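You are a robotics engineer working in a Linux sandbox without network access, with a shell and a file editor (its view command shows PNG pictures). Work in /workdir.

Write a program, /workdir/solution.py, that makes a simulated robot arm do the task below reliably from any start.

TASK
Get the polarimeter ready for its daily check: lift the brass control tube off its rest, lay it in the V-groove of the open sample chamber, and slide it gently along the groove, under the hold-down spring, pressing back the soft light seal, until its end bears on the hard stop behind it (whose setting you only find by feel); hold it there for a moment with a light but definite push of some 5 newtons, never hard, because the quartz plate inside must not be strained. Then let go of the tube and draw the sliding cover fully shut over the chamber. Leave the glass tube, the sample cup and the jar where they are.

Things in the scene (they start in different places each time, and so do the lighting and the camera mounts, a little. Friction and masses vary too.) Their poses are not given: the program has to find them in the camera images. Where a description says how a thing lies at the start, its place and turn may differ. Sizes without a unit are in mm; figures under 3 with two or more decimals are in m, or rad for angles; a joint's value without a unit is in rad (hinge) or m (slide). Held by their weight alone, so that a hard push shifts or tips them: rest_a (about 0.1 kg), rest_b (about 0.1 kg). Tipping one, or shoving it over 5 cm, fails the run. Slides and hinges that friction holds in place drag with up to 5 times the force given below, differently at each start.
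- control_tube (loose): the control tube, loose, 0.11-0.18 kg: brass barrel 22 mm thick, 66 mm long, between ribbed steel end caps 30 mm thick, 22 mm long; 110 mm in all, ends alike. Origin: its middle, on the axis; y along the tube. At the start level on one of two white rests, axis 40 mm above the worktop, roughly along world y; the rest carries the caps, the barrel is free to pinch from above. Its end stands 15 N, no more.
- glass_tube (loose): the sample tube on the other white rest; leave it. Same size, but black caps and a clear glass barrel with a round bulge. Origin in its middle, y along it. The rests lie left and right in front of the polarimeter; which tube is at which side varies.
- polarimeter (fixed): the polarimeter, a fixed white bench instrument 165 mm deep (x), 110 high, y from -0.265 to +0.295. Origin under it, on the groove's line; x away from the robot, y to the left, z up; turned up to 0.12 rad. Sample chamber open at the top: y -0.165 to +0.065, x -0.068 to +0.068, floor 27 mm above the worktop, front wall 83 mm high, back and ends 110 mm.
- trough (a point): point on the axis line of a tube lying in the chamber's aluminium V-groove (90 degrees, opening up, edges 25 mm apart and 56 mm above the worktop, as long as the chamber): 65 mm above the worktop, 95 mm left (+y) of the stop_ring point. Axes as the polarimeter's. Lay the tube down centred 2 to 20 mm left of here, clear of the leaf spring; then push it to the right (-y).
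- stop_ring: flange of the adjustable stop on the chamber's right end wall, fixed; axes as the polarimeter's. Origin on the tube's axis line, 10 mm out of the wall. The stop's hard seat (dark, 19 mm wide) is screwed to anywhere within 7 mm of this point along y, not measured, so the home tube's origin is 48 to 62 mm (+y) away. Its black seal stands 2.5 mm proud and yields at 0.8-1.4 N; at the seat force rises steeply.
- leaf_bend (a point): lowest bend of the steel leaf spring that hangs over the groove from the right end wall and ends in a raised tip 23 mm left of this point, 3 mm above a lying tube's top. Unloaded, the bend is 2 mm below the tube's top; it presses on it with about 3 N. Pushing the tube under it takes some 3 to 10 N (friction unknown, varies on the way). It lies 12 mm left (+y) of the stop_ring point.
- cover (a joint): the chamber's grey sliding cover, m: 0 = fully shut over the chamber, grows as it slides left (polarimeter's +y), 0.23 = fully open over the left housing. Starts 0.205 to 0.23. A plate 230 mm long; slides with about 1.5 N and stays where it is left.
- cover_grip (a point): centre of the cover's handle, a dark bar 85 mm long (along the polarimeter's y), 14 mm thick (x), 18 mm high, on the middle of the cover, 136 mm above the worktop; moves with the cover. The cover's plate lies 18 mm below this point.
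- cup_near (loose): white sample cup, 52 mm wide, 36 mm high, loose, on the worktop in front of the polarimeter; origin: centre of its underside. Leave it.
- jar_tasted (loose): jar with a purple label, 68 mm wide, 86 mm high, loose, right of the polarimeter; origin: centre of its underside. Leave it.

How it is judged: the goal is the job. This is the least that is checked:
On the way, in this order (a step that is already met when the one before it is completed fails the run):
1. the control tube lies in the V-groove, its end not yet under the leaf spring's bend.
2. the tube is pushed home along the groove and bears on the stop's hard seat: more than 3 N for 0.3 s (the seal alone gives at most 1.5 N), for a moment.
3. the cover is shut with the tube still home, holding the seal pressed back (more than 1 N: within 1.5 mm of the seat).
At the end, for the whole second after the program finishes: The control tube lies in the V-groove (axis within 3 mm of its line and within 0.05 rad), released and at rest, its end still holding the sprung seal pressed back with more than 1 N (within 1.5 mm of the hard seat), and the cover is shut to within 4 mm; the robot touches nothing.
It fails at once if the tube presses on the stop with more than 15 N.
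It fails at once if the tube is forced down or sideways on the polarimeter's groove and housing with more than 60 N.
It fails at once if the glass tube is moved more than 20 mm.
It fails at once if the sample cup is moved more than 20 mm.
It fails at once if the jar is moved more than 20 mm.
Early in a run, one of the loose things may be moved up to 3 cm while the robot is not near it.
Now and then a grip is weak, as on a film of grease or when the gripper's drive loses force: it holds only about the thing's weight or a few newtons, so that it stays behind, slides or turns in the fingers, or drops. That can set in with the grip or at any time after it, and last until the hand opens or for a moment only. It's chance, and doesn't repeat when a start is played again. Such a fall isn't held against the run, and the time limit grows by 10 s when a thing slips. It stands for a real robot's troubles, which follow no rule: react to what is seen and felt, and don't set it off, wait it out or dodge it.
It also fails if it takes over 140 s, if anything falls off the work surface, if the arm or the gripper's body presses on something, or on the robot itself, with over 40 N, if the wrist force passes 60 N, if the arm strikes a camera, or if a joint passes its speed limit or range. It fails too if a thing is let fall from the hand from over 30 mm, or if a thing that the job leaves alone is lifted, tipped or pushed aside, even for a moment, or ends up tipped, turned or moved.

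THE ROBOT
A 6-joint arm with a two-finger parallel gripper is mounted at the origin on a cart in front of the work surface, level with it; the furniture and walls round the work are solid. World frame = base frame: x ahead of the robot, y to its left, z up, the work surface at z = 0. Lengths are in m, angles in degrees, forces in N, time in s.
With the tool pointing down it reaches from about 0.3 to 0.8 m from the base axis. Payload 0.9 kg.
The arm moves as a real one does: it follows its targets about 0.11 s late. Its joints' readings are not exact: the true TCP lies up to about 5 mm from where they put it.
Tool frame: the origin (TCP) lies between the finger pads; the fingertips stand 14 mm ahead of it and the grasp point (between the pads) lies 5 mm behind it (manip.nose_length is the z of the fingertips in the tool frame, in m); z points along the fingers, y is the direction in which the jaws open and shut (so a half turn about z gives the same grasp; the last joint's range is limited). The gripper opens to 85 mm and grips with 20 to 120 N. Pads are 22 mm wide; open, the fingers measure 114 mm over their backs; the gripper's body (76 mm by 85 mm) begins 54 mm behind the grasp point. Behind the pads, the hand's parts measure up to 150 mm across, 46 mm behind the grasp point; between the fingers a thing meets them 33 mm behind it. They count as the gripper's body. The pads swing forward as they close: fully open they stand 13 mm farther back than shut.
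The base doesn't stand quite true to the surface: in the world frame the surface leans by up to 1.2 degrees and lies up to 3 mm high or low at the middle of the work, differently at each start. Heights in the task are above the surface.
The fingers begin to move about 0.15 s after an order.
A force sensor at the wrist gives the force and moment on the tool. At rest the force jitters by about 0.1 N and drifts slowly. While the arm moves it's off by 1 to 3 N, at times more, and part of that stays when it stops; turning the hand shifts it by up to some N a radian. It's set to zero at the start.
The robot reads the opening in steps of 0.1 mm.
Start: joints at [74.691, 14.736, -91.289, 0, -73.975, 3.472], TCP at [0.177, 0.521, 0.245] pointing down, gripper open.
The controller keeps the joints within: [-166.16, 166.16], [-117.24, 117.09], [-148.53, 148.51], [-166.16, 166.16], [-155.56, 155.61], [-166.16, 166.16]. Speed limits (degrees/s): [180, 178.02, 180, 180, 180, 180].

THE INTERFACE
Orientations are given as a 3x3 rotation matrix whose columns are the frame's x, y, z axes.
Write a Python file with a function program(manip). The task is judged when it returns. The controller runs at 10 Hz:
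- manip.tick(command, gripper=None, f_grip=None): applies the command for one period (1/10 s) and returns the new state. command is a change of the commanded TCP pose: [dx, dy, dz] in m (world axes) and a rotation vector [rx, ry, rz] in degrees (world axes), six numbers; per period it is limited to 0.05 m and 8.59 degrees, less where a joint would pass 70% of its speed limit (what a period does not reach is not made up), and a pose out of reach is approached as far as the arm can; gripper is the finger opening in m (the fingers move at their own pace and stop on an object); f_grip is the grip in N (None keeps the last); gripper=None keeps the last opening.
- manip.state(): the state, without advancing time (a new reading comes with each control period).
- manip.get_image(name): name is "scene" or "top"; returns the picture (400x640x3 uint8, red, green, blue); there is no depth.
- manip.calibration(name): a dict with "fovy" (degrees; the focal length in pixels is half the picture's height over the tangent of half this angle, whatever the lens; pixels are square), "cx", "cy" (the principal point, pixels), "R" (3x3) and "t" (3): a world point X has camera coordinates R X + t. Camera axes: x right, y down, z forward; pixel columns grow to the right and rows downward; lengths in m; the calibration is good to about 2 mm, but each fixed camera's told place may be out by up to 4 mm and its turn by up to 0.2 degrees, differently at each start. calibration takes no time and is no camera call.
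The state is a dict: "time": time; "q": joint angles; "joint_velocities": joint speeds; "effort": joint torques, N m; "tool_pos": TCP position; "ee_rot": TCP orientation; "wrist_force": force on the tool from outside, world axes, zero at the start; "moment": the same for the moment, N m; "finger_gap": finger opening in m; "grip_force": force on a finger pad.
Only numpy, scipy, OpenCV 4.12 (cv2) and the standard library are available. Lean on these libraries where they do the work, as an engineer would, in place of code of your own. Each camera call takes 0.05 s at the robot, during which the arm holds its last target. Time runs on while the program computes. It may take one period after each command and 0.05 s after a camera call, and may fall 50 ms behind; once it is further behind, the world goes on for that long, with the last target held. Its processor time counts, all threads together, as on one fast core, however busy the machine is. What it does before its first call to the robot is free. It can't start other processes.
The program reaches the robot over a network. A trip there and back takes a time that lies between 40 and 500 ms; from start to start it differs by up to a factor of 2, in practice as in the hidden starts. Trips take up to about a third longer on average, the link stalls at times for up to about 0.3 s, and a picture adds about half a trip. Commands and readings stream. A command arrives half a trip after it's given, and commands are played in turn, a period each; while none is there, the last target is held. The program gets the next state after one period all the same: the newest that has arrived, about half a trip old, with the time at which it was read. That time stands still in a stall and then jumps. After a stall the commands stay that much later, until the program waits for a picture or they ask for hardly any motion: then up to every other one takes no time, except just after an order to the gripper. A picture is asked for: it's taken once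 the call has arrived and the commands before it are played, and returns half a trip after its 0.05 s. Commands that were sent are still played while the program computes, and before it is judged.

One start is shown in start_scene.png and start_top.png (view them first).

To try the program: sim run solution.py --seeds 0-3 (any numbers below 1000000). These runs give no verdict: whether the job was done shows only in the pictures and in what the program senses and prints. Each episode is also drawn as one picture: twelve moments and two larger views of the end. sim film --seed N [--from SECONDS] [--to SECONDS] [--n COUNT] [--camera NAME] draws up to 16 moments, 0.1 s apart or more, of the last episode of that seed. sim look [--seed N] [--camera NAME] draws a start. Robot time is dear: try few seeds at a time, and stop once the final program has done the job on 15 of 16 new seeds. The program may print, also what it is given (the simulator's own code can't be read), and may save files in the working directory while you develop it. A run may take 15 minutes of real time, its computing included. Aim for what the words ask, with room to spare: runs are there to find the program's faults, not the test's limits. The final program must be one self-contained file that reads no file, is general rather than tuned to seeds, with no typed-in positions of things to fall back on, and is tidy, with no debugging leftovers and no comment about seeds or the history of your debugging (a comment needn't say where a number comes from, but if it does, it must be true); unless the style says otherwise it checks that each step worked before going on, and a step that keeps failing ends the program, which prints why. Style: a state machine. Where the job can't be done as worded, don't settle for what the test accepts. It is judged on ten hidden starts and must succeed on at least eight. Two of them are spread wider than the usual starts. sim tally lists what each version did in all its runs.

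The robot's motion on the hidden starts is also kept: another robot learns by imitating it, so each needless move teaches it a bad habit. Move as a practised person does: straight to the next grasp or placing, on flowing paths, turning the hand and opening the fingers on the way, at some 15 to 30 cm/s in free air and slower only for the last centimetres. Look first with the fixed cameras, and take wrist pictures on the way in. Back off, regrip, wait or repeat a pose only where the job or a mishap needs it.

View /workdir/start_scene.png

View /workdir/start_top.png

```bash
cd /workdir; ls -la; sim --help; sim run --help; sim look --help; sim film --help; nproc; python3 -V
```

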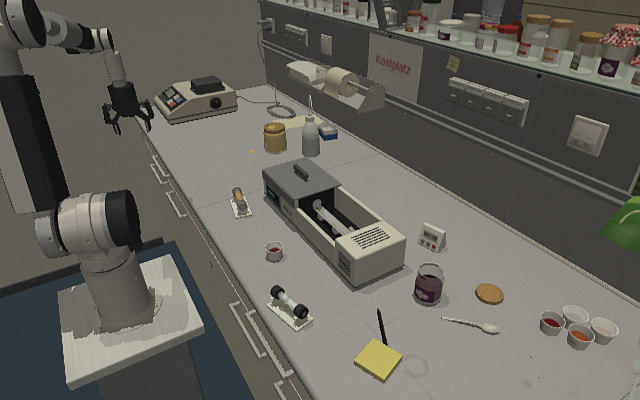

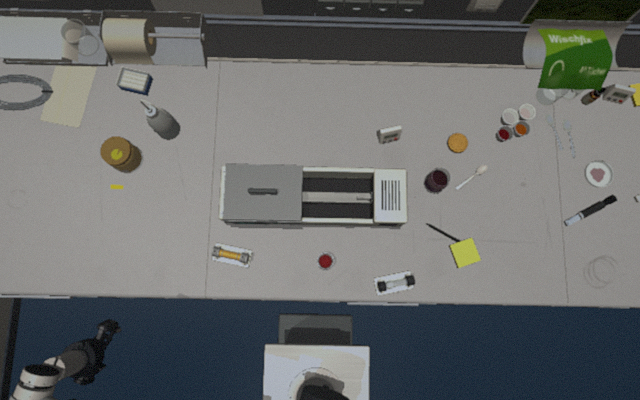

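```text
total 784
drwxr-xr-x  3 agent agent   4096 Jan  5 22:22 .
drwxr-xr-x 23 root  root    4096 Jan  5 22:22 ..
drwxr-xr-x  2 agent agent   4096 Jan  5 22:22 pics
-rw-r--r--  1 agent agent 357119 Jan  1  1970 start_scene.png
-rw-r--r--  1 agent agent 425994 Jan  1  1970 start_top.png
usage: sim [-h] {run,look,film,tally} ...

positional arguments:
  {run,look,film,tally}

options:
  -h, --help            show this help message and exit
usage: sim run [-h] [--seeds SEEDS] [--film] program

positional arguments:
  program

options:
  -h, --help     show this help message and exit
  --seeds SEEDS
  --film
usage: sim look [-h] [--seed SEED] [--camera CAMERA]

options:
  -h, --help       show this help message and exit
  --seed SEED
  --camera CAMERA
usage: sim film [-h] [--seed SEED] [--from START] [--to STOP] [--n N]
                [--camera CAMERA]

options:
  -h, --help       show this help message and exit
  --seed SEED
  --from START
  --to STOP
  --n N
  --camera CAMERA
4
Python 3.13.15
```

```bash
cd /workdir; time sim look --seed 1; sim look --seed 1 --camera top; ls -la pics; sim tally; python3 -c "import cv2,scipy,numpy;print(cv2.__version__,scipy.__version__,numpy.__version__)"; pip list 2>/dev/null
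```

```text
picture: /workdir/pics/look_1.png
picture: /workdir/pics/look_2.png
total 772
drwxr-xr-x 2 agent agent   4096 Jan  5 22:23 .
drwxr-xr-x 3 agent agent   4096 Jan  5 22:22 ..
-rw-r--r-- 1 agent agent 352692 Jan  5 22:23 look_1.png
-rw-r--r-- 1 agent agent 424246 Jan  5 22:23 look_2.png
no runs yet
4.12.0 1.16.1 2.3.5

real	0m4.093s
user	0m0.020s
sys	0m0.008s
```

```bash
cd /workdir; mkdir -p data; cat > capture.py <<'E'
import numpy as np, pickle, os, time
def program(manip):
    d={'state':manip.state(),'nose':manip.nose_length}
    for n in ('top','scene'):
        d['cal_'+n]=manip.calibration(n)
        d[n]=[manip.get_image(n) for _ in range(2)]
        print(n, manip.state()['time'])
    k=abs(hash(tuple(np.round(d['cal_top']['t'],6))))%100000
    pickle.dump(d,open('/workdir/data/cap_%d.pkl'%k,'wb'))
    print('key',k, d['nose'],[a for a in dir(manip) if a[0]!='_'])
    print(d['state']); print(d['cal_top']); print(d['cal_scene'])
E
time sim run capture.py --seeds 0-3; ls data pics
```

```text
seed 0: ran (4.39 s)
  peaks (forces smoothed over 0.04 s; joint_speed as a share of its limit): {'wrist_N': 0.02, 'joint_speed': 0.0}
  printed:
    top 1.3
    scene 2.8583
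    key 82487 0.014 ['IKError', 'calibration', 'get_image', 'nose_length', 'state', 'tick']
    {'time': 0.0, 'q': array([ 7.46906810e+01,  1.47630169e+01, -9.13275110e+01,  4.06462701e-03,
           -7.39745701e+01,  3.47169666e+00]), 'joint_velocities': array([ 0.10264877, -0.0543524 , -0.19737748, -0.08312698, -0.19596682,
           -0.00817406]), 'effort': array([-4.79636136e-03, -2.08668101e+01,  1.28362776e+01, -6.23642189e-01,
           -1.06280117e-02,  1.57756356e-02]), 'tool_pos': array([0.17697481, 0.52045161, 0.2447338 ]), 'ee_rot': array([[ 3.21970386e-01,  9.46749670e-01, -3.65749125e-04],
           [ 9.46749056e-01, -3.21970593e-01, -1.07785519e-03],
           [-1.13821951e-03,  7.64812720e-07, -9.99999352e-01]]), 'wrist_force': array([0., 0., 0.]), 'moment': array([-3.54737009e-05, -4.99126304e-04,  3.01926692e-04]), 'grip_force': 0.0, 'finger_gap': 0.08542799999999999}
    {'fovy': 48.77194005043533, 'cx': 317.9723987319673, 'cy': 196.87872661149797, 'R': array([[ 0.00401969, -0.99995455, -0.00864515],
           [-0.9850746 , -0.00247189, -0.17211022],
           [ 0.17208102,  0.00920794, -0.98503976]]), 't': array([0.02412548, 0.60597495, 1.3168481 ])}
    {'fovy': 50.4846865264174, 'cx': 318.438238443682, 'cy': 201.7963118329421, 'R': array([[ 0.85378495, -0.51957667, -0.03303553],
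           [-0.29208201, -0.42549909, -0.85652707],
           [ 0.43097489,  0.74093901, -0.51504371]]), 't': array([-0.48589273,  0.25658966,  1.06029445])}
seed 1: ran (3.89 s)
  peaks (forces smoothed over 0.04 s; joint_speed as a share of its limit): {'wrist_N': 0.03, 'joint_speed': 0.0}
  printed:
    top 1.1
    scene 2.4167
    key 21192 0.014 ['IKError', 'calibration', 'get_image', 'nose_length', 'state', 'tick']
    {'time': 0.0, 'q': array([ 7.46913794e+01,  1.47626028e+01, -9.13278569e+01,  4.05679094e-03,
           -7.39747712e+01,  3.47222368e+00]), 'joint_velocities': array([-0.04574407,  0.04327239, -0.21501841,  0.0400299 ,  0.31534214,
            0.14295814]), 'effort': array([ -0.31468858, -26.18608835,  12.94135376,  -0.64413378,
             0.06397261,   0.03676649]), 'tool_pos': array([0.1769676 , 0.52045048, 0.24473509]), 'ee_rot': array([[ 3.21967516e-01,  9.46750645e-01, -3.66220812e-04],
           [ 9.46750029e-01, -3.21967724e-01, -1.08012845e-03],
           [-1.14052359e-03,  1.04671076e-06, -9.99999350e-01]]), 'wrist_force': array([0., 0., 0.]), 'moment': array([0.00578516, 0.00385655, 0.00217991]), 'grip_force': 0.0, 'finger_gap': 0.08542799999999999}
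    {'fovy': 48.77194005043533, 'cx': 317.9723987319673, 'cy': 196.87872661149797, 'R': array([[-0.01908494, -0.99979587,  0.00663139],
           [-0.99111921,  0.01804548, -0.13174622],
           [ 0.13159966, -0.00908687, -0.9912613 ]]), 't': array([0.01744312, 0.57560999, 1.3350621 ])}
    {'fovy': 50.4846865264174, 'cx': 318.438238443682, 'cy': 201.7963118329421, 'R': array([[ 0.85482416, -0.5186663 , -0.01615306],
           [-0.28690391, -0.44645596, -0.84756311],
           [ 0.43239079,  0.7291518 , -0.53044873]]), 't': array([-0.50707953,  0.26875503,  1.04070493])}
seed 2: ran (4.35 s)
  peaks (forces smoothed over 0.04 s; joint_speed as a share of its limit): {'wrist_N': 0.02, 'joint_speed': 0.0}
  printed:
    top 1.2333
    scene 2.8417
    key 68089 0.014 ['IKError', 'calibration', 'get_image', 'nose_length', 'state', 'tick']
    {'time': 0.0, 'q': array([ 7.46910040e+01,  1.47631939e+01, -9.13276675e+01,  4.00512751e-03,
           -7.39746594e+01,  3.47238849e+00]), 'joint_velocities': array([-0.06190476, -0.09000923,  0.11747196,  0.05965495,  0.12233626,
           -0.15292343]), 'effort': array([ 7.27120000e-02, -2.68136086e+01,  1.28151063e+01, -6.18085732e-01,
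           -1.52892444e-02, -2.84696756e-02]), 'tool_pos': array([0.17697171, 0.52045091, 0.24473094]), 'ee_rot': array([[ 3.21976206e-01,  9.46747690e-01, -3.66728268e-04],
           [ 9.46747068e-01, -3.21976415e-01, -1.08523663e-03],
           [-1.14552313e-03,  2.22146096e-06, -9.99999344e-01]]), 'wrist_force': array([0., 0., 0.]), 'moment': array([-8.88087340e-05,  8.40457019e-04,  6.33783135e-04]), 'grip_force': 0.0, 'finger_gap': 0.08542799999999999}
    {'fovy': 48.77194005043533, 'cx': 317.9723987319673, 'cy': 196.87872661149797, 'R': array([[-0.0287106 , -0.99936497, -0.02110339],
           [-0.98494093,  0.03188451, -0.16992571],
           [ 0.17049067,  0.01590693, -0.98523089]]), 't': array([0.03144112, 0.58795119, 1.3401993 ])}
    {'fovy': 50.4846865264174, 'cx': 318.438238443682, 'cy': 201.7963118329421, 'R': array([[ 8.59252360e-01, -5.11551727e-01,  4.60767483e-04],
           [-2.64324650e-01, -4.44756363e-01, -8.55759462e-01],
           [ 4.37970160e-01,  7.35191545e-01, -5.17373686e-01]]), 't': array([-0.4998269 ,  0.23573334,  1.06380962])}
seed 3: ran (3.88 s)
  peaks (forces smoothed over 0.04 s; joint_speed as a share of its limit): {'wrist_N': 0.03, 'joint_speed': 0.0}
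  printed:
    top 1.0917
    scene 2.3917
    key 3894 0.014 ['IKError', 'calibration', 'get_image', 'nose_length', 'state', 'tick']
    {'time': 0.0, 'q': array([ 7.46902472e+01,  1.47630624e+01, -9.13278473e+01,  3.76098470e-03,
           -7.39742292e+01,  3.47212001e+00]), 'joint_velocities': array([-0.10601071,  0.11157549, -0.02306094,  0.11859704,  0.03611735,
           -0.14667464]), 'effort': array([ 3.99298668e-01, -2.67663962e+01,  1.28234874e+01, -5.40236604e-01,
            1.05031858e-02, -5.63047306e-03]), 'tool_pos': array([0.17698001, 0.52044921, 0.24473099]), 'ee_rot': array([[ 3.21983164e-01,  9.46745326e-01, -3.61032129e-04],
           [ 9.46744710e-01, -3.21983366e-01, -1.07988338e-03],
           [-1.13862088e-03,  5.89900936e-06, -9.99999352e-01]]), 'wrist_force': array([0., 0., 0.]), 'moment': array([-0.00455433,  0.00071333,  0.00347188]), 'grip_force': 0.0, 'finger_gap': 0.08542799999999999}
    {'fovy': 48.77194005043533, 'cx': 317.9723987319673, 'cy': 196.87872661149797, 'R': array([[-0.01226975, -0.99985567, -0.01175103],
           [-0.98452978,  0.01413425, -0.17464633],
           [ 0.17478721,  0.00942637, -0.98456111]]), 't': array([0.02318917, 0.58497099, 1.32900884])}
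    {'fovy': 50.4846865264174, 'cx': 318.438238443682, 'cy': 201.7963118329421, 'R': array([[ 0.87083154, -0.4902045 ,  0.03676925],
           [-0.22235158, -0.45949902, -0.85989559],
           [ 0.43842013,  0.7406485 , -0.50914398]]), 't': array([-0.49594959,  0.23202338,  1.05186683])}
4 run
data:
cap_21192.pkl
cap_3894.pkl
cap_68089.pkl
cap_82487.pkl

pics:
look_1.png
look_2.png

real	0m7.047s
user	0m0.025s
sys	0m0.000s
```

```bash
cd /workdir; cd data; mv cap_82487.pkl s0.pkl; mv cap_21192.pkl s1.pkl; mv cap_68089.pkl s2.pkl; mv cap_3894.pkl s3.pkl; cd ..
cat > v.py <<'E'
import pickle,cv2,numpy as np
T=[];S=[]
for s in range(4):
    d=pickle.load(open(f'data/s{s}.pkl','rb'))
    a=d['top'][0].astype(float);b=d['top'][1].astype(float)
    print((a-b).std()/1.414, [-(c:=d['cal_'+n])['R'].T@c['t'] if 0 else -d['cal_'+n]['R'].T@d['cal_'+n]['t'] for n in('top','scene')])
    T.append(cv2.resize(d['top'][0][130:320,180:450,::-1],None,fx=3.5,fy=3.5,interpolation=cv2.INTER_CUBIC))
    S.append(cv2.resize(d['scene'][0][140:350,190:460,::-1],None,fx=3.5,fy=3.5,interpolation=cv2.INTER_CUBIC))
cv2.imwrite('pics/t.png',np.vstack([np.hstack(T[:2]),np.hstack(T[2:])]))
cv2.imwrite('pics/s.png',np.vstack([np.hstack(S[:2]),np.hstack(S[2:])]))
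E
python3 v.py
```

View /workdir/pics/t.png

View /workdir/pics/s.png

```text
2.80208206553163 [array([0.37022899, 0.01349682, 1.40165079]), array([ 0.03283284, -0.92889338,  0.74982226])]
2.79523538327073 [array([0.39513731, 0.01918394, 1.39911415]), array([ 0.06057948, -0.90184965,  0.77163657])]
2.83585606810836 [array([ 0.3515084 , -0.00864384,  1.42097728]), array([ 0.02587071, -0.93294724,  0.75234844])]
2.8050791406649958 [array([0.34391213, 0.00238996, 1.41092595]), array([ 0.02231972, -0.9155658 ,  0.75330324])]
```

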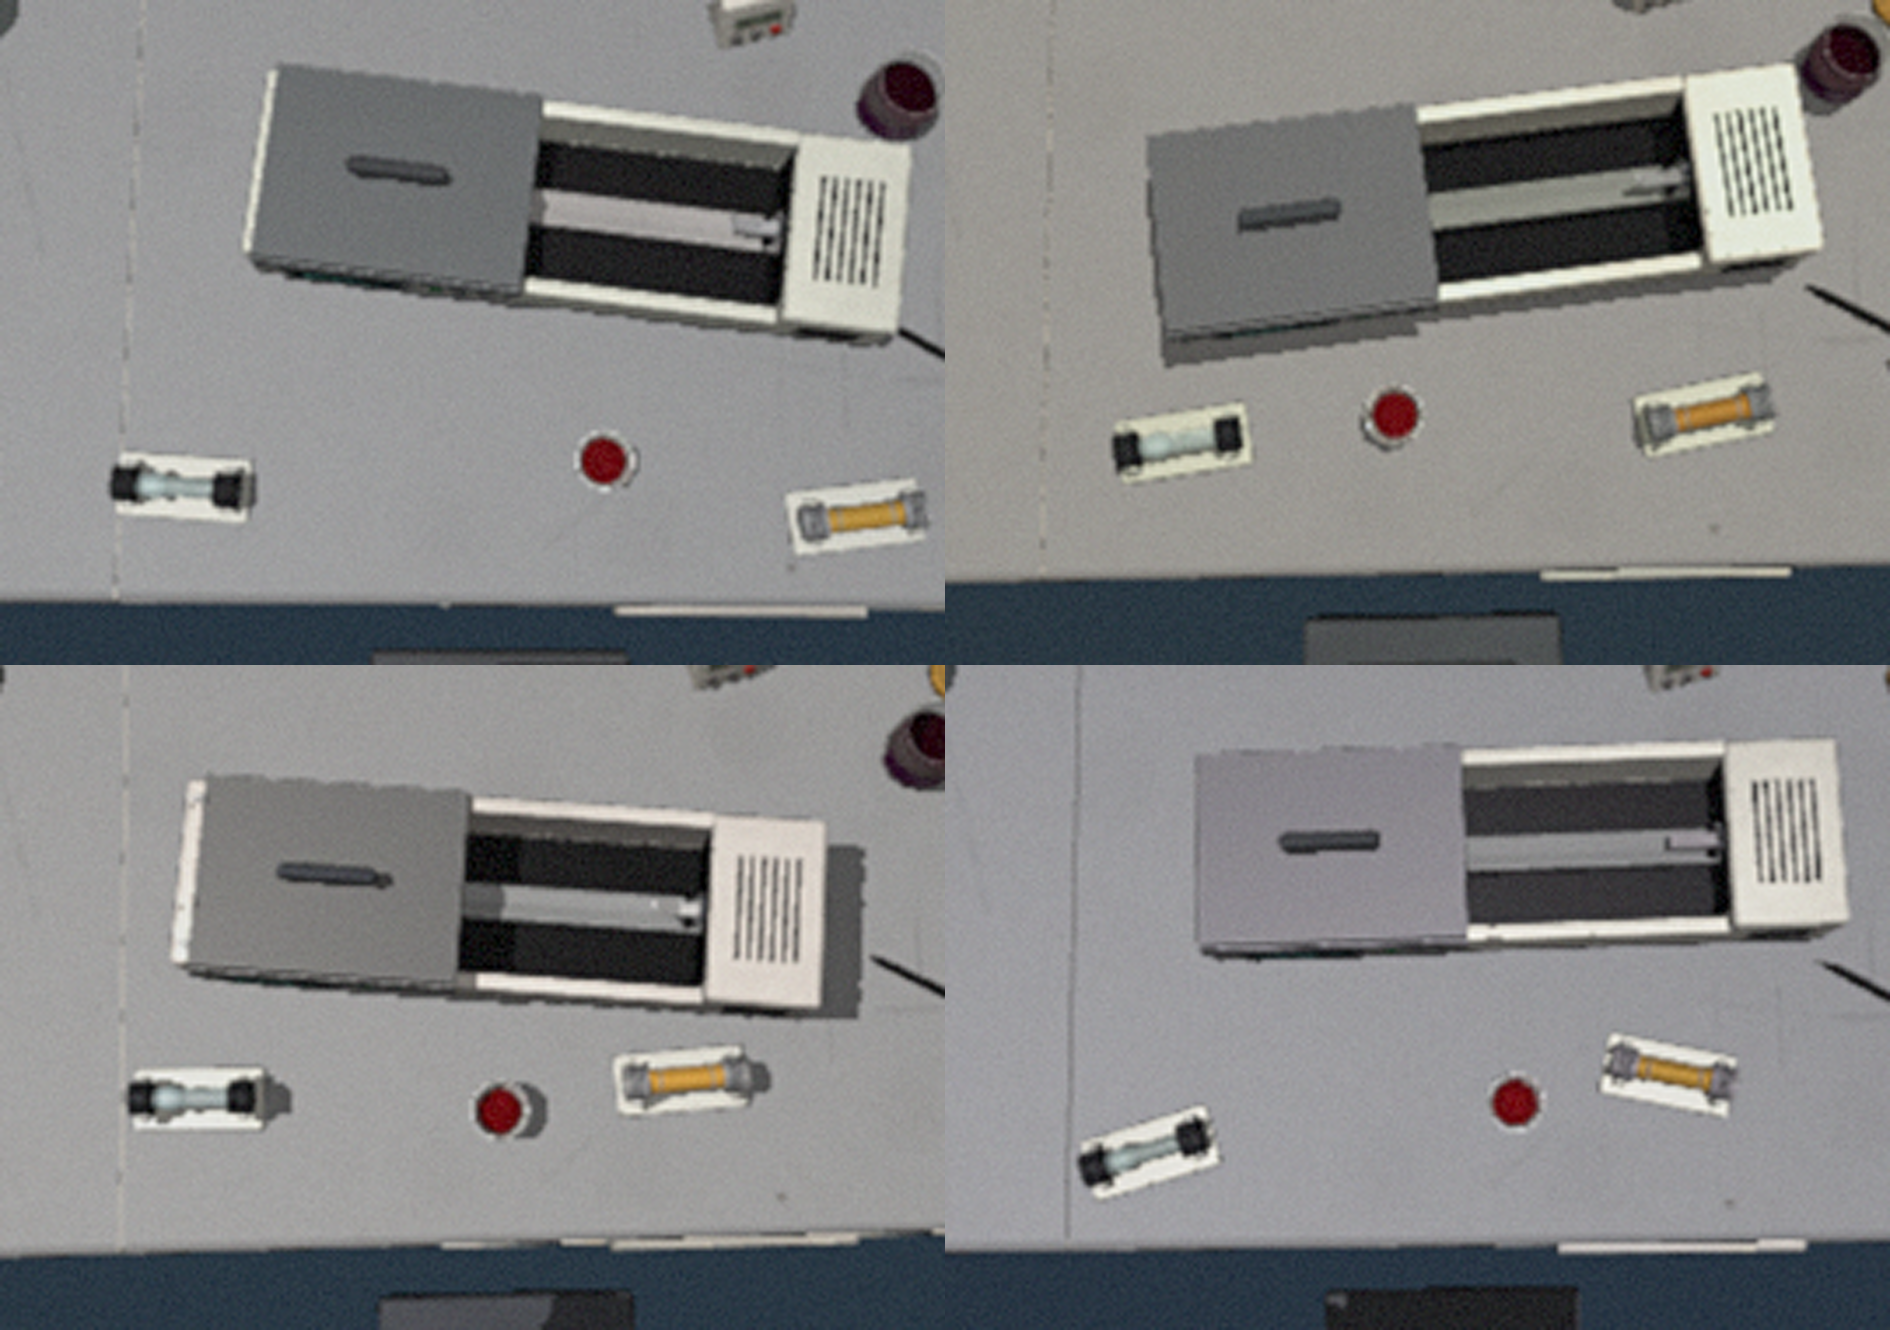

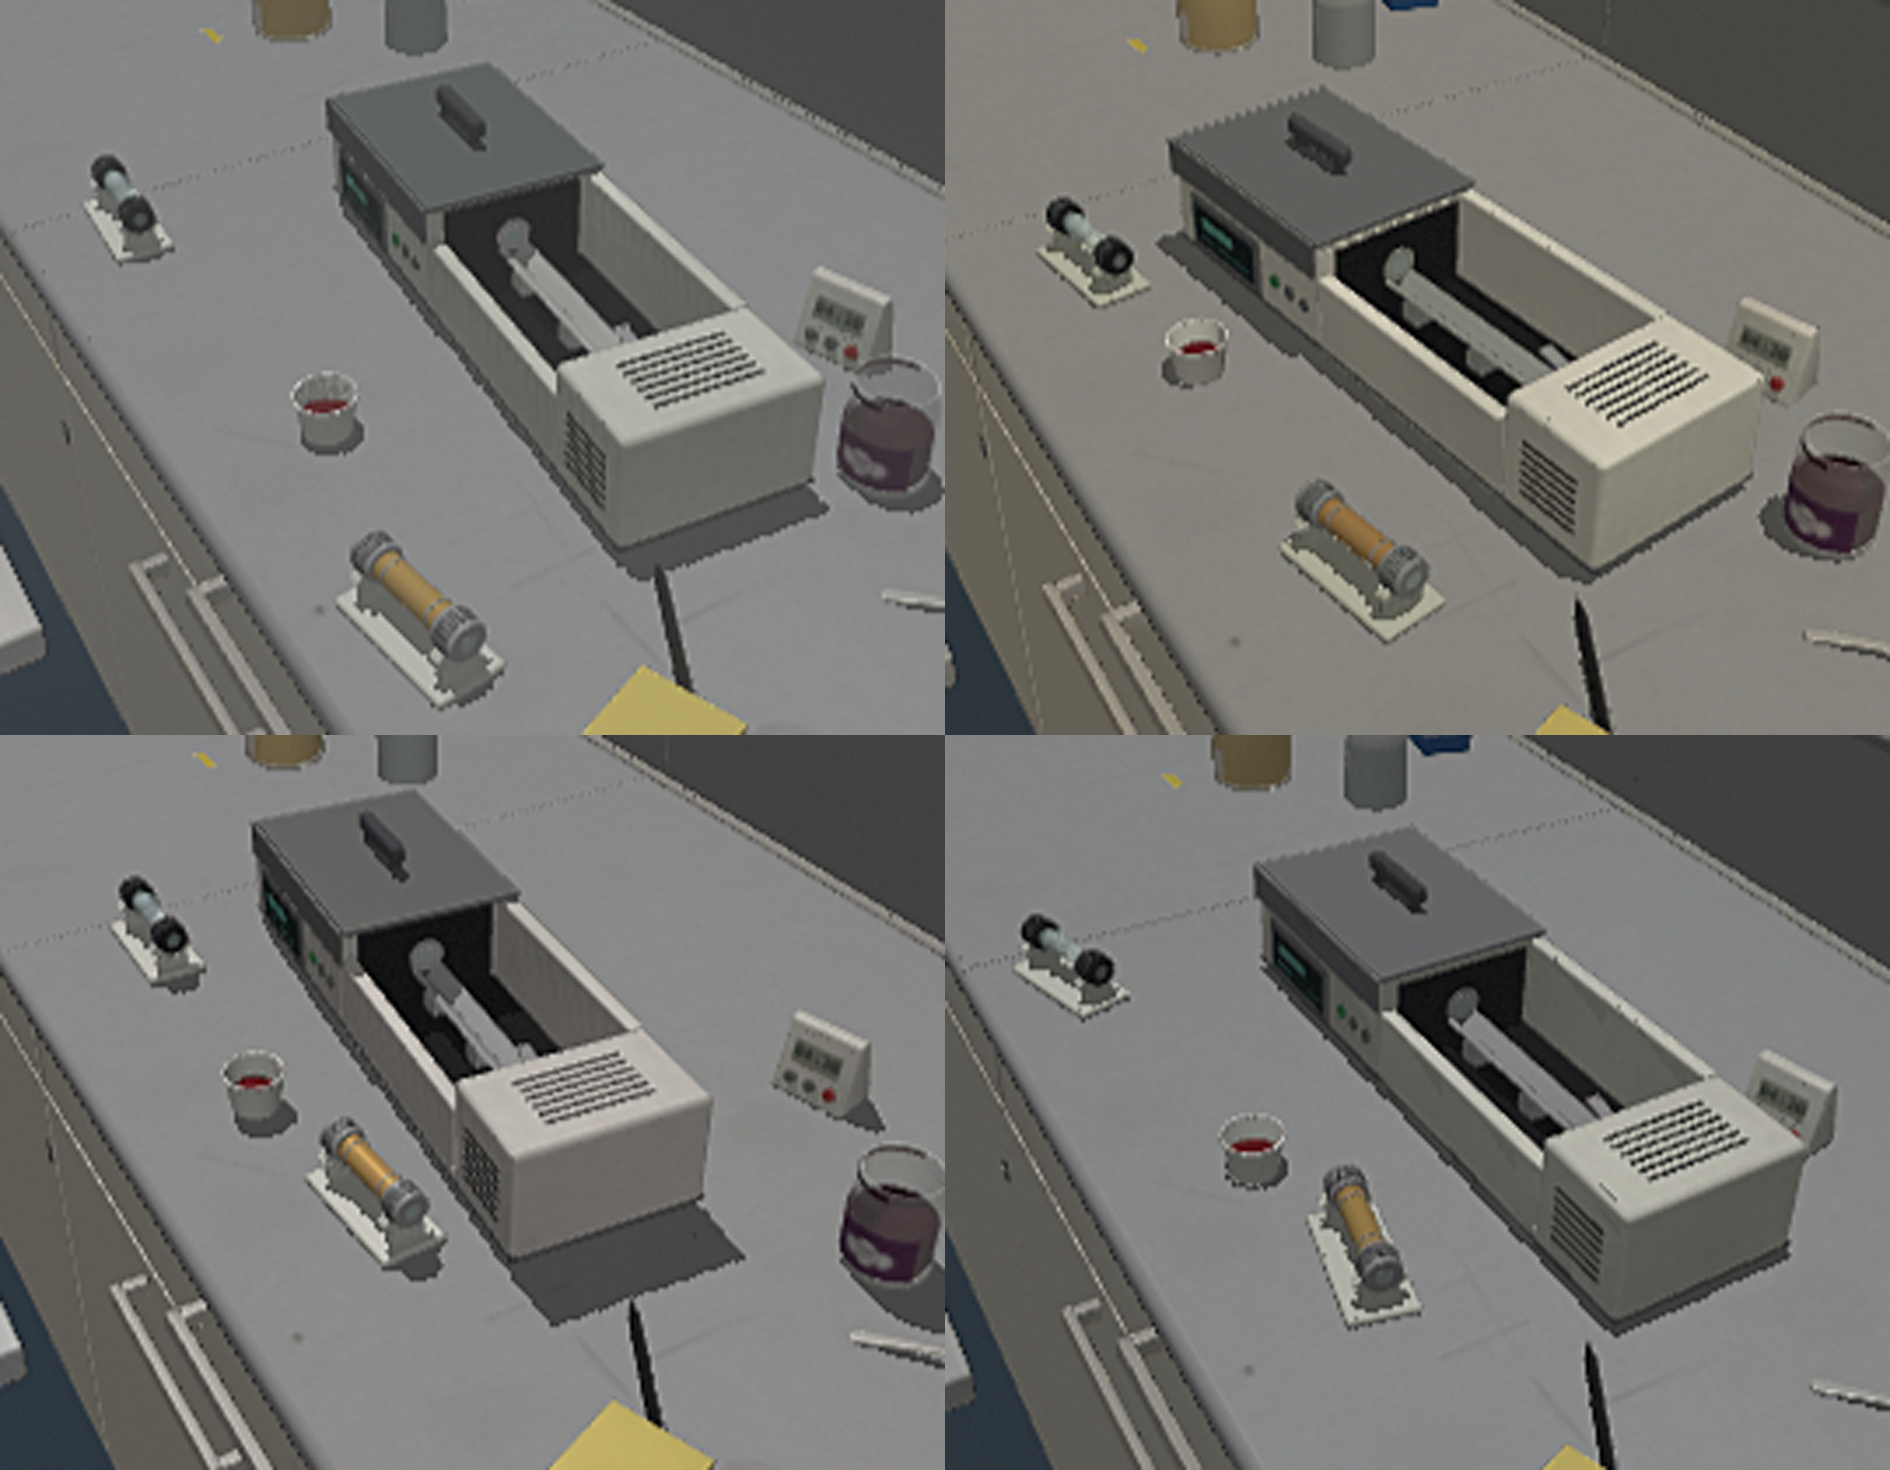

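```bash
cd /workdir; cat > dist.py <<'E'
import pickle,cv2,numpy as np
from scipy.ndimage import map_coordinates
from scipy.optimize import minimize_scalar
for n in ('top','scene'):
  for s in range(4):
    d=pickle.load(open(f'data/s{s}.pkl','rb'));c=d['cal_'+n]
    g=np.mean(d[n],axis=(0,3)); f=200/np.tan(np.radians(c['fovy']/2))
    e=cv2.Canny(g.astype(np.uint8),40,100)
    L=cv2.HoughLinesP(e,2,np.pi/360,150,minLineLength=220,maxLineGap=6)
    ch=[]
    for x0,y0,x1,y1 in L[:,0]:
        a=np.array([x0,y0.]);b=np.array([x1,y1.]);l=np.linalg.norm(b-a);t=(b-a)/l;nn=np.array([-t[1],t[0]])
        P=a+np.arange(0,l,1.)[:,None]*t;o=np.arange(-3,3.01,.1)
        Q=P[:,None]+o[None,:,None]*nn
        pr=map_coordinates(cv2.GaussianBlur(g,(0,0),.7),[Q[...,1],Q[...,0]],order=3,mode='nearest');gr=np.gradient(pr,axis=1)
        m=gr.mean(0);gr*=np.sign(m[np.abs(m).argmax()])
        ch.append(P+o[gr.argmax(1)][:,None]*nn)
    def res(k,P):
        p=(P-[c['cx'],c['cy']])/f;u=p.copy()
        for _ in range(8):u=p/(1+k*(u**2).sum(1,keepdims=True))
        u=u-u.mean(0);v=np.linalg.svd(u,full_matrices=False)[2][1];return u@v*f*np.linalg.norm(p[0]-p[-1])/np.linalg.norm(u[0]-u[-1])
    cost=lambda k:np.mean(np.concatenate([np.log1p((res(k,P)/.3)**2) for P in ch]))
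    r=minimize_scalar(cost,bounds=(-.15,.15),method='bounded');print(n,s,len(ch),r.x,r.fun,cost(0))
E
python3 dist.py
cat > v2.py <<'E'
import pickle,cv2,numpy as np
d=pickle.load(open('data/s3.pkl','rb'))
a=np.mean(d['top'],0).astype(np.uint8)[140:225,245:445,::-1];b=np.mean(d['scene'],0).astype(np.uint8)[160:320,260:460,::-1]
cv2.imwrite('pics/t.png',cv2.resize(np.vstack([a,b]),None,fx=7,fy=7,interpolation=cv2.INTER_CUBIC))
E
python3 v2.py
```

View /workdir/pics/t.png

```text
  File "/workdir/dist.py", line 12
    a=np.array([x0,y0.]);b=np.array([x1,y1.]);l=np.linalg.norm(b-a);t=(b-a)/l;nn=np.array([-t[1],t[0]])
                      ^
SyntaxError: invalid syntax
```

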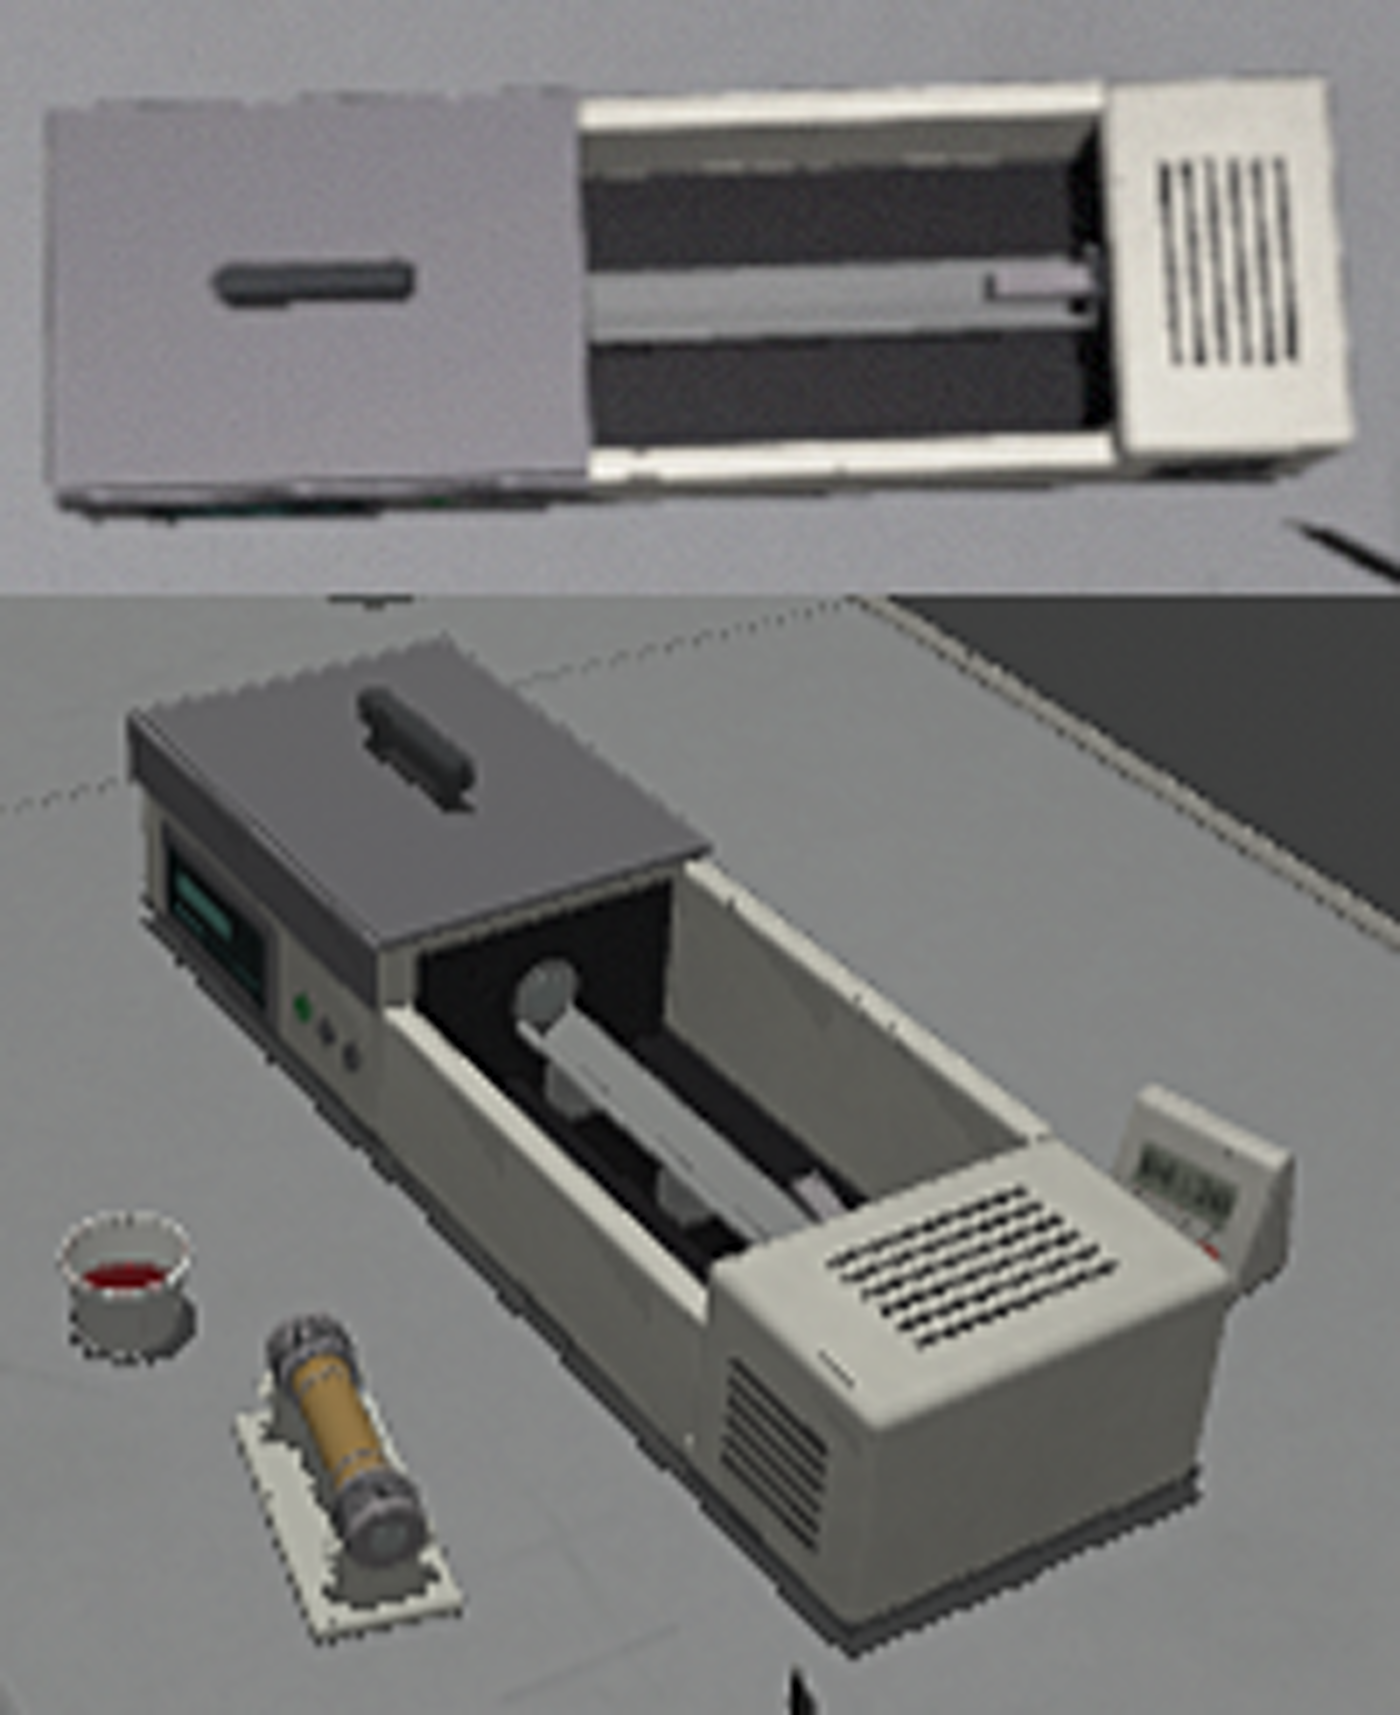

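```bash
cd /workdir; sed -i 's/\[x0,y0\.\])/[x0,y0],float)/; s/\[x1,y1\.\])/[x1,y1],float)/' dist.py; python3 dist.py
```

```text
Traceback (most recent call last):
  File "/workdir/dist.py", line 11, in <module>
    for x0,y0,x1,y1 in L[:,0]:
                       ~^^^^^
TypeError: 'NoneType' object is not subscriptable
```

```bash
cd /workdir; sed -i 's/cv2.HoughLinesP(e,2,np.pi\/360,150,minLineLength=220/cv2.HoughLinesP(cv2.dilate(e,np.ones((3,3),np.uint8)),1,np.pi\/720,150,minLineLength=250/' dist.py; python3 dist.py
```

```text
top 0 9 0.008237866882904865 1.390782887341452 1.3950023529355078
top 1 11 0.0006345207890519784 1.6763746036911755 1.6764410652143167
top 2 11 0.03492099445071713 1.6165833193758803 1.6636067075542667
top 3 9 -0.010019803564312294 1.4243014561822536 1.4451222230920773
scene 0 19 0.0004588648910526445 1.2226445684635339 1.2226795540147417
scene 1 19 -0.0054915032182837106 0.8038939387301927 0.8107519633243904
scene 2 19 5.093394592302755e-05 0.6639754351331421 0.663976036369707
scene 3 19 0.00035924447994637734 0.49162445110205105 0.49165823437713113
```

```bash
cd /workdir; cat > dist2.py <<'E'
import pickle,cv2,numpy as np
for s in range(4):
    d=pickle.load(open(f'data/s{s}.pkl','rb'))
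    g=np.mean(d['top'],axis=0)[...,0]
    xs=np.r_[5:250,450:635];ys=[]
    for x in xs:
        col=g[280:320,x];gr=-np.diff(col);i=np.where(col>80)[0].max();ys.append(280+i+(col[i]-80)/(col[i]-col[min(i+1,39)]+1e-6))
    ys=np.array(ys);m=np.abs(ys-np.median(ys))<15
    for _ in range(6):
        p=np.polyfit((xs[m]-320)/320,ys[m],2);r=ys-np.polyval(p,(xs-320)/320);m=np.abs(r)<max(.6,2*r[m].std())
    print(p,r[m].std(),m.sum())
E
python3 dist2.py
```

```text
[  2.84330382   1.05594566 301.69663664] 0.4996978141151011 365
[ 9.83460537e-02 -6.35246842e+00  2.93269765e+02] 0.1513237003884014 360
[  3.54221709 -10.2193346  294.1157403 ] 0.3319401669552639 326
[  2.73850417  -5.54695991 294.90214425] 0.5106558667683827 390
```

```bash
cd /workdir; sed -i 's/i=np.where(col>80)\[0\].max()/i=max(0,np.where(col<80)[0].min()-1)/' dist2.py; python3 dist2.py
```

```text
[  3.2122664    1.00326769 301.59874163] 0.4851303979110827 368
Traceback (most recent call last):
  File "/workdir/dist2.py", line 7, in <module>
    col=g[280:320,x];gr=-np.diff(col);i=max(0,np.where(col<80)[0].min()-1);ys.append(280+i+(col[i]-80)/(col[i]-col[min(i+1,39)]+1e-6))
                                              ~~~~~~~~~~~~~~~~~~~~~~~^^
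ValueError: zero-size array to reduction operation minimum which has no identity
```

```bash
cd /workdir; python3 -c "
import pickle,cv2,numpy as np
o=[]
for s in range(4):
    d=pickle.load(open(f'data/s{s}.pkl','rb'))
    o.append(cv2.resize(d['top'][0][275:315,:,::-1],None,fx=2.5,fy=8,interpolation=cv2.INTER_NEAREST))
cv2.imwrite('pics/t.png',np.vstack(o))"
```

View /workdir/pics/t.png

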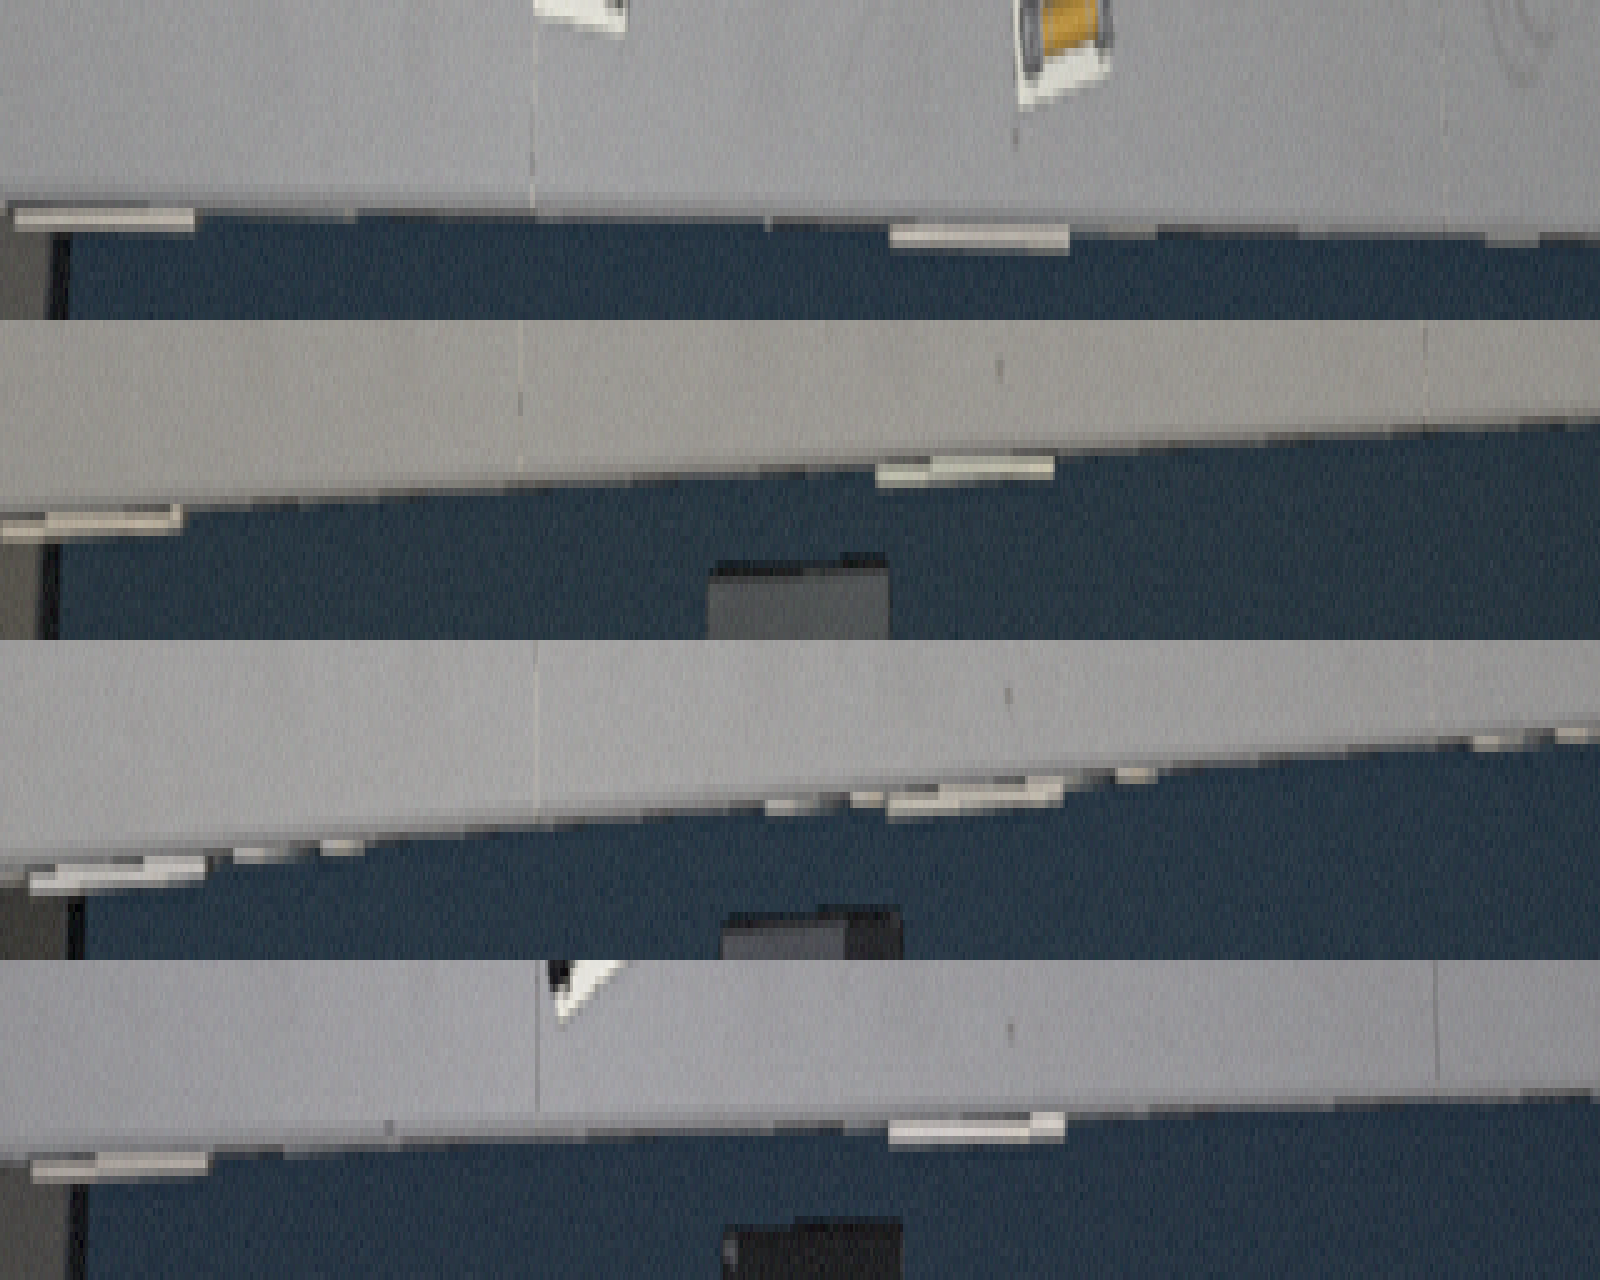

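```bash
cd /workdir; cat > vis0.py <<'E'
import cv2, numpy as np
from scipy.ndimage import map_coordinates
from scipy.spatial.transform import Rotation
def rot(v): return cv2.Rodrigues(np.asarray(v,float))[0]
def rz(a): return rot([0,0,a])
class Camera:
    def __init__(s,c):
        s.f=200/np.tan(np.radians(c['fovy'])/2); s.c=np.array([c['cx'],c['cy']]); s.R=np.array(c['R']); s.pos=-s.R.T@c['t']
    def project(s,X):
        p=(np.asarray(X)-s.pos)@s.R.T
        return s.c+s.f*p[...,:2]/p[...,2:]
    def hit(s,uv,z):
        d=s.R.T@np.append((np.asarray(uv)-s.c)/s.f,1)
        return s.pos+d*(z-s.pos[2])/d[2]
def coarse_pol(img,cam):
    step=.004
    xs=np.arange(.2,.9,step);ys=np.arange(-.55,.55,step)
    G=np.stack(np.meshgrid(xs,ys,[.09],indexing='ij'),-1)[:,:,0]
    plan=cv2.remap(img.mean(2).astype(np.float32),cam.project(G).astype(np.float32),None,cv2.INTER_LINEAR)
    u,v=np.meshgrid(np.arange(-28,29)*step,np.arange(-72,14)*step,indexing='ij')
    best=(-1,)
    for yaw in np.arange(-.24,.241,.02):
        x=np.cos(yaw)*u+np.sin(yaw)*v;y=-np.sin(yaw)*u+np.cos(yaw)*v
        T=np.full(u.shape,.6,np.float32)
        T[(abs(x)<.0825)&(y>-.265)]=1
        T[(abs(x)<.068)&(y>-.165)&(abs(x)>.015)]=.15
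        _,sc,_,(j,i)=cv2.minMaxLoc(cv2.matchTemplate(plan,T,cv2.TM_CCOEFF_NORMED))
        best=max(best,(sc,xs[i+28],ys[j+72],yaw))
    return best
def brass(img):
    f=img.astype(np.float32)
    return (f[...,0]-f[...,2])/(f.sum(2)+30)
def coarse_tube(img,cam,z=.04):
    h=cv2.cvtColor(cv2.GaussianBlur(img,(0,0),.7),cv2.COLOR_RGB2HSV)
    m=cv2.inRange(h,(10,85,60),(25,255,255))
    m=cv2.morphologyEx(m,cv2.MORPH_CLOSE,np.ones((3,3),np.uint8))
    n,lab,st,_=cv2.connectedComponentsWithStats(m);out=[]
    for k in range(1,n):
        if not 50<st[k,4]<400: continue
        P=np.array([cam.hit(p[::-1],z)[:2] for p in np.argwhere(lab==k)])
        w,V=np.linalg.eigh(np.cov(P.T));sz=np.sqrt(12*w);a=V[:,1]*np.sign(V[1,1])
        out.append((np.abs(sz-[.022,.066]).sum(),P.mean(0),np.arctan2(-a[0],a[1]),sz))
    return sorted(out,key=lambda o:o[0])
if __name__=='__main__':
    import pickle,time
    np.set_printoptions(precision=4,suppress=True)
    for s in range(4):
        d=pickle.load(open(f'data/s{s}.pkl','rb'));cam=Camera(d['cal_top']);t=time.time()
        print(np.array(coarse_pol(d['top'][0],cam)),time.time()-t)
        for o in coarse_tube(d['top'][0],cam):print('  ',o)
E
python3 vis0.py
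```

```text
[ 0.7653  0.62   -0.074  -0.08  ] 0.023638248443603516
   (np.float64(0.003251750302907235), array([ 0.3617, -0.3065]), np.float64(0.124960880183462), array([0.0192, 0.0655]))
   (np.float64(0.036811977418215125), array([ 0.8406, -0.6446]), np.float64(-0.8494517661394133), array([0.0281, 0.0353]))
   (np.float64(0.04120117002665286), array([ 0.7905, -0.4381]), np.float64(0.6765319449607182), array([0.0549, 0.0577]))
[ 0.7974  0.6    -0.058   0.12  ] 0.019821882247924805
   (np.float64(0.001259563403075016), array([ 0.4145, -0.24  ]), np.float64(0.19402499084320324), array([0.0208, 0.0659]))
   (np.float64(0.027698730405751652), array([ 0.9639, -1.0276]), np.float64(1.4526603021663833), array([0.0354, 0.0803]))
   (np.float64(0.03203236036510443), array([0.6182, 0.6417]), np.float64(-0.013217159691366038), array([0.0149, 0.0411]))
   (np.float64(0.038127566505441135), array([ 0.8362, -0.6376]), np.float64(-0.7977106658428569), array([0.0308, 0.0367]))
   (np.float64(0.04165469675577148), array([ 0.786 , -0.4317]), np.float64(0.6436581919948577), array([0.0551, 0.0574]))
[ 0.7829  0.584  -0.018  -0.1   ] 0.019649267196655273
   (np.float64(0.0024620970149693937), array([ 0.4241, -0.1615]), np.float64(0.04613936794823481), array([0.0198, 0.0657]))
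   (np.float64(0.034315167919379296), array([ 0.9673, -1.0338]), np.float64(1.3740154873603054), array([0.041 , 0.0814]))
   (np.float64(0.038564771423329834), array([ 0.8398, -0.6419]), np.float64(-0.8657522950719244), array([0.0297, 0.0352]))
   (np.float64(0.041640795510049074), array([ 0.7904, -0.4372]), np.float64(0.8198400848366953), array([0.0556, 0.058 ]))
[ 0.7685  0.624  -0.082   0.04  ] 0.020036697387695312
   (np.float64(0.004144421506687913), array([ 0.4293, -0.1994]), np.float64(-0.20208924559540473), array([0.0187, 0.0651]))
   (np.float64(0.017201130680148752), array([ 0.9707, -1.0367]), np.float64(1.4906772733124949), array([0.0209, 0.0821]))
   (np.float64(0.03912444551683035), array([ 0.8407, -0.6501]), np.float64(-0.999773959378775), array([0.0304, 0.0352]))
   (np.float64(0.04219211041806638), array([ 0.7896, -0.4425]), np.float64(0.7246404746588663), array([0.0556, 0.0574]))
```

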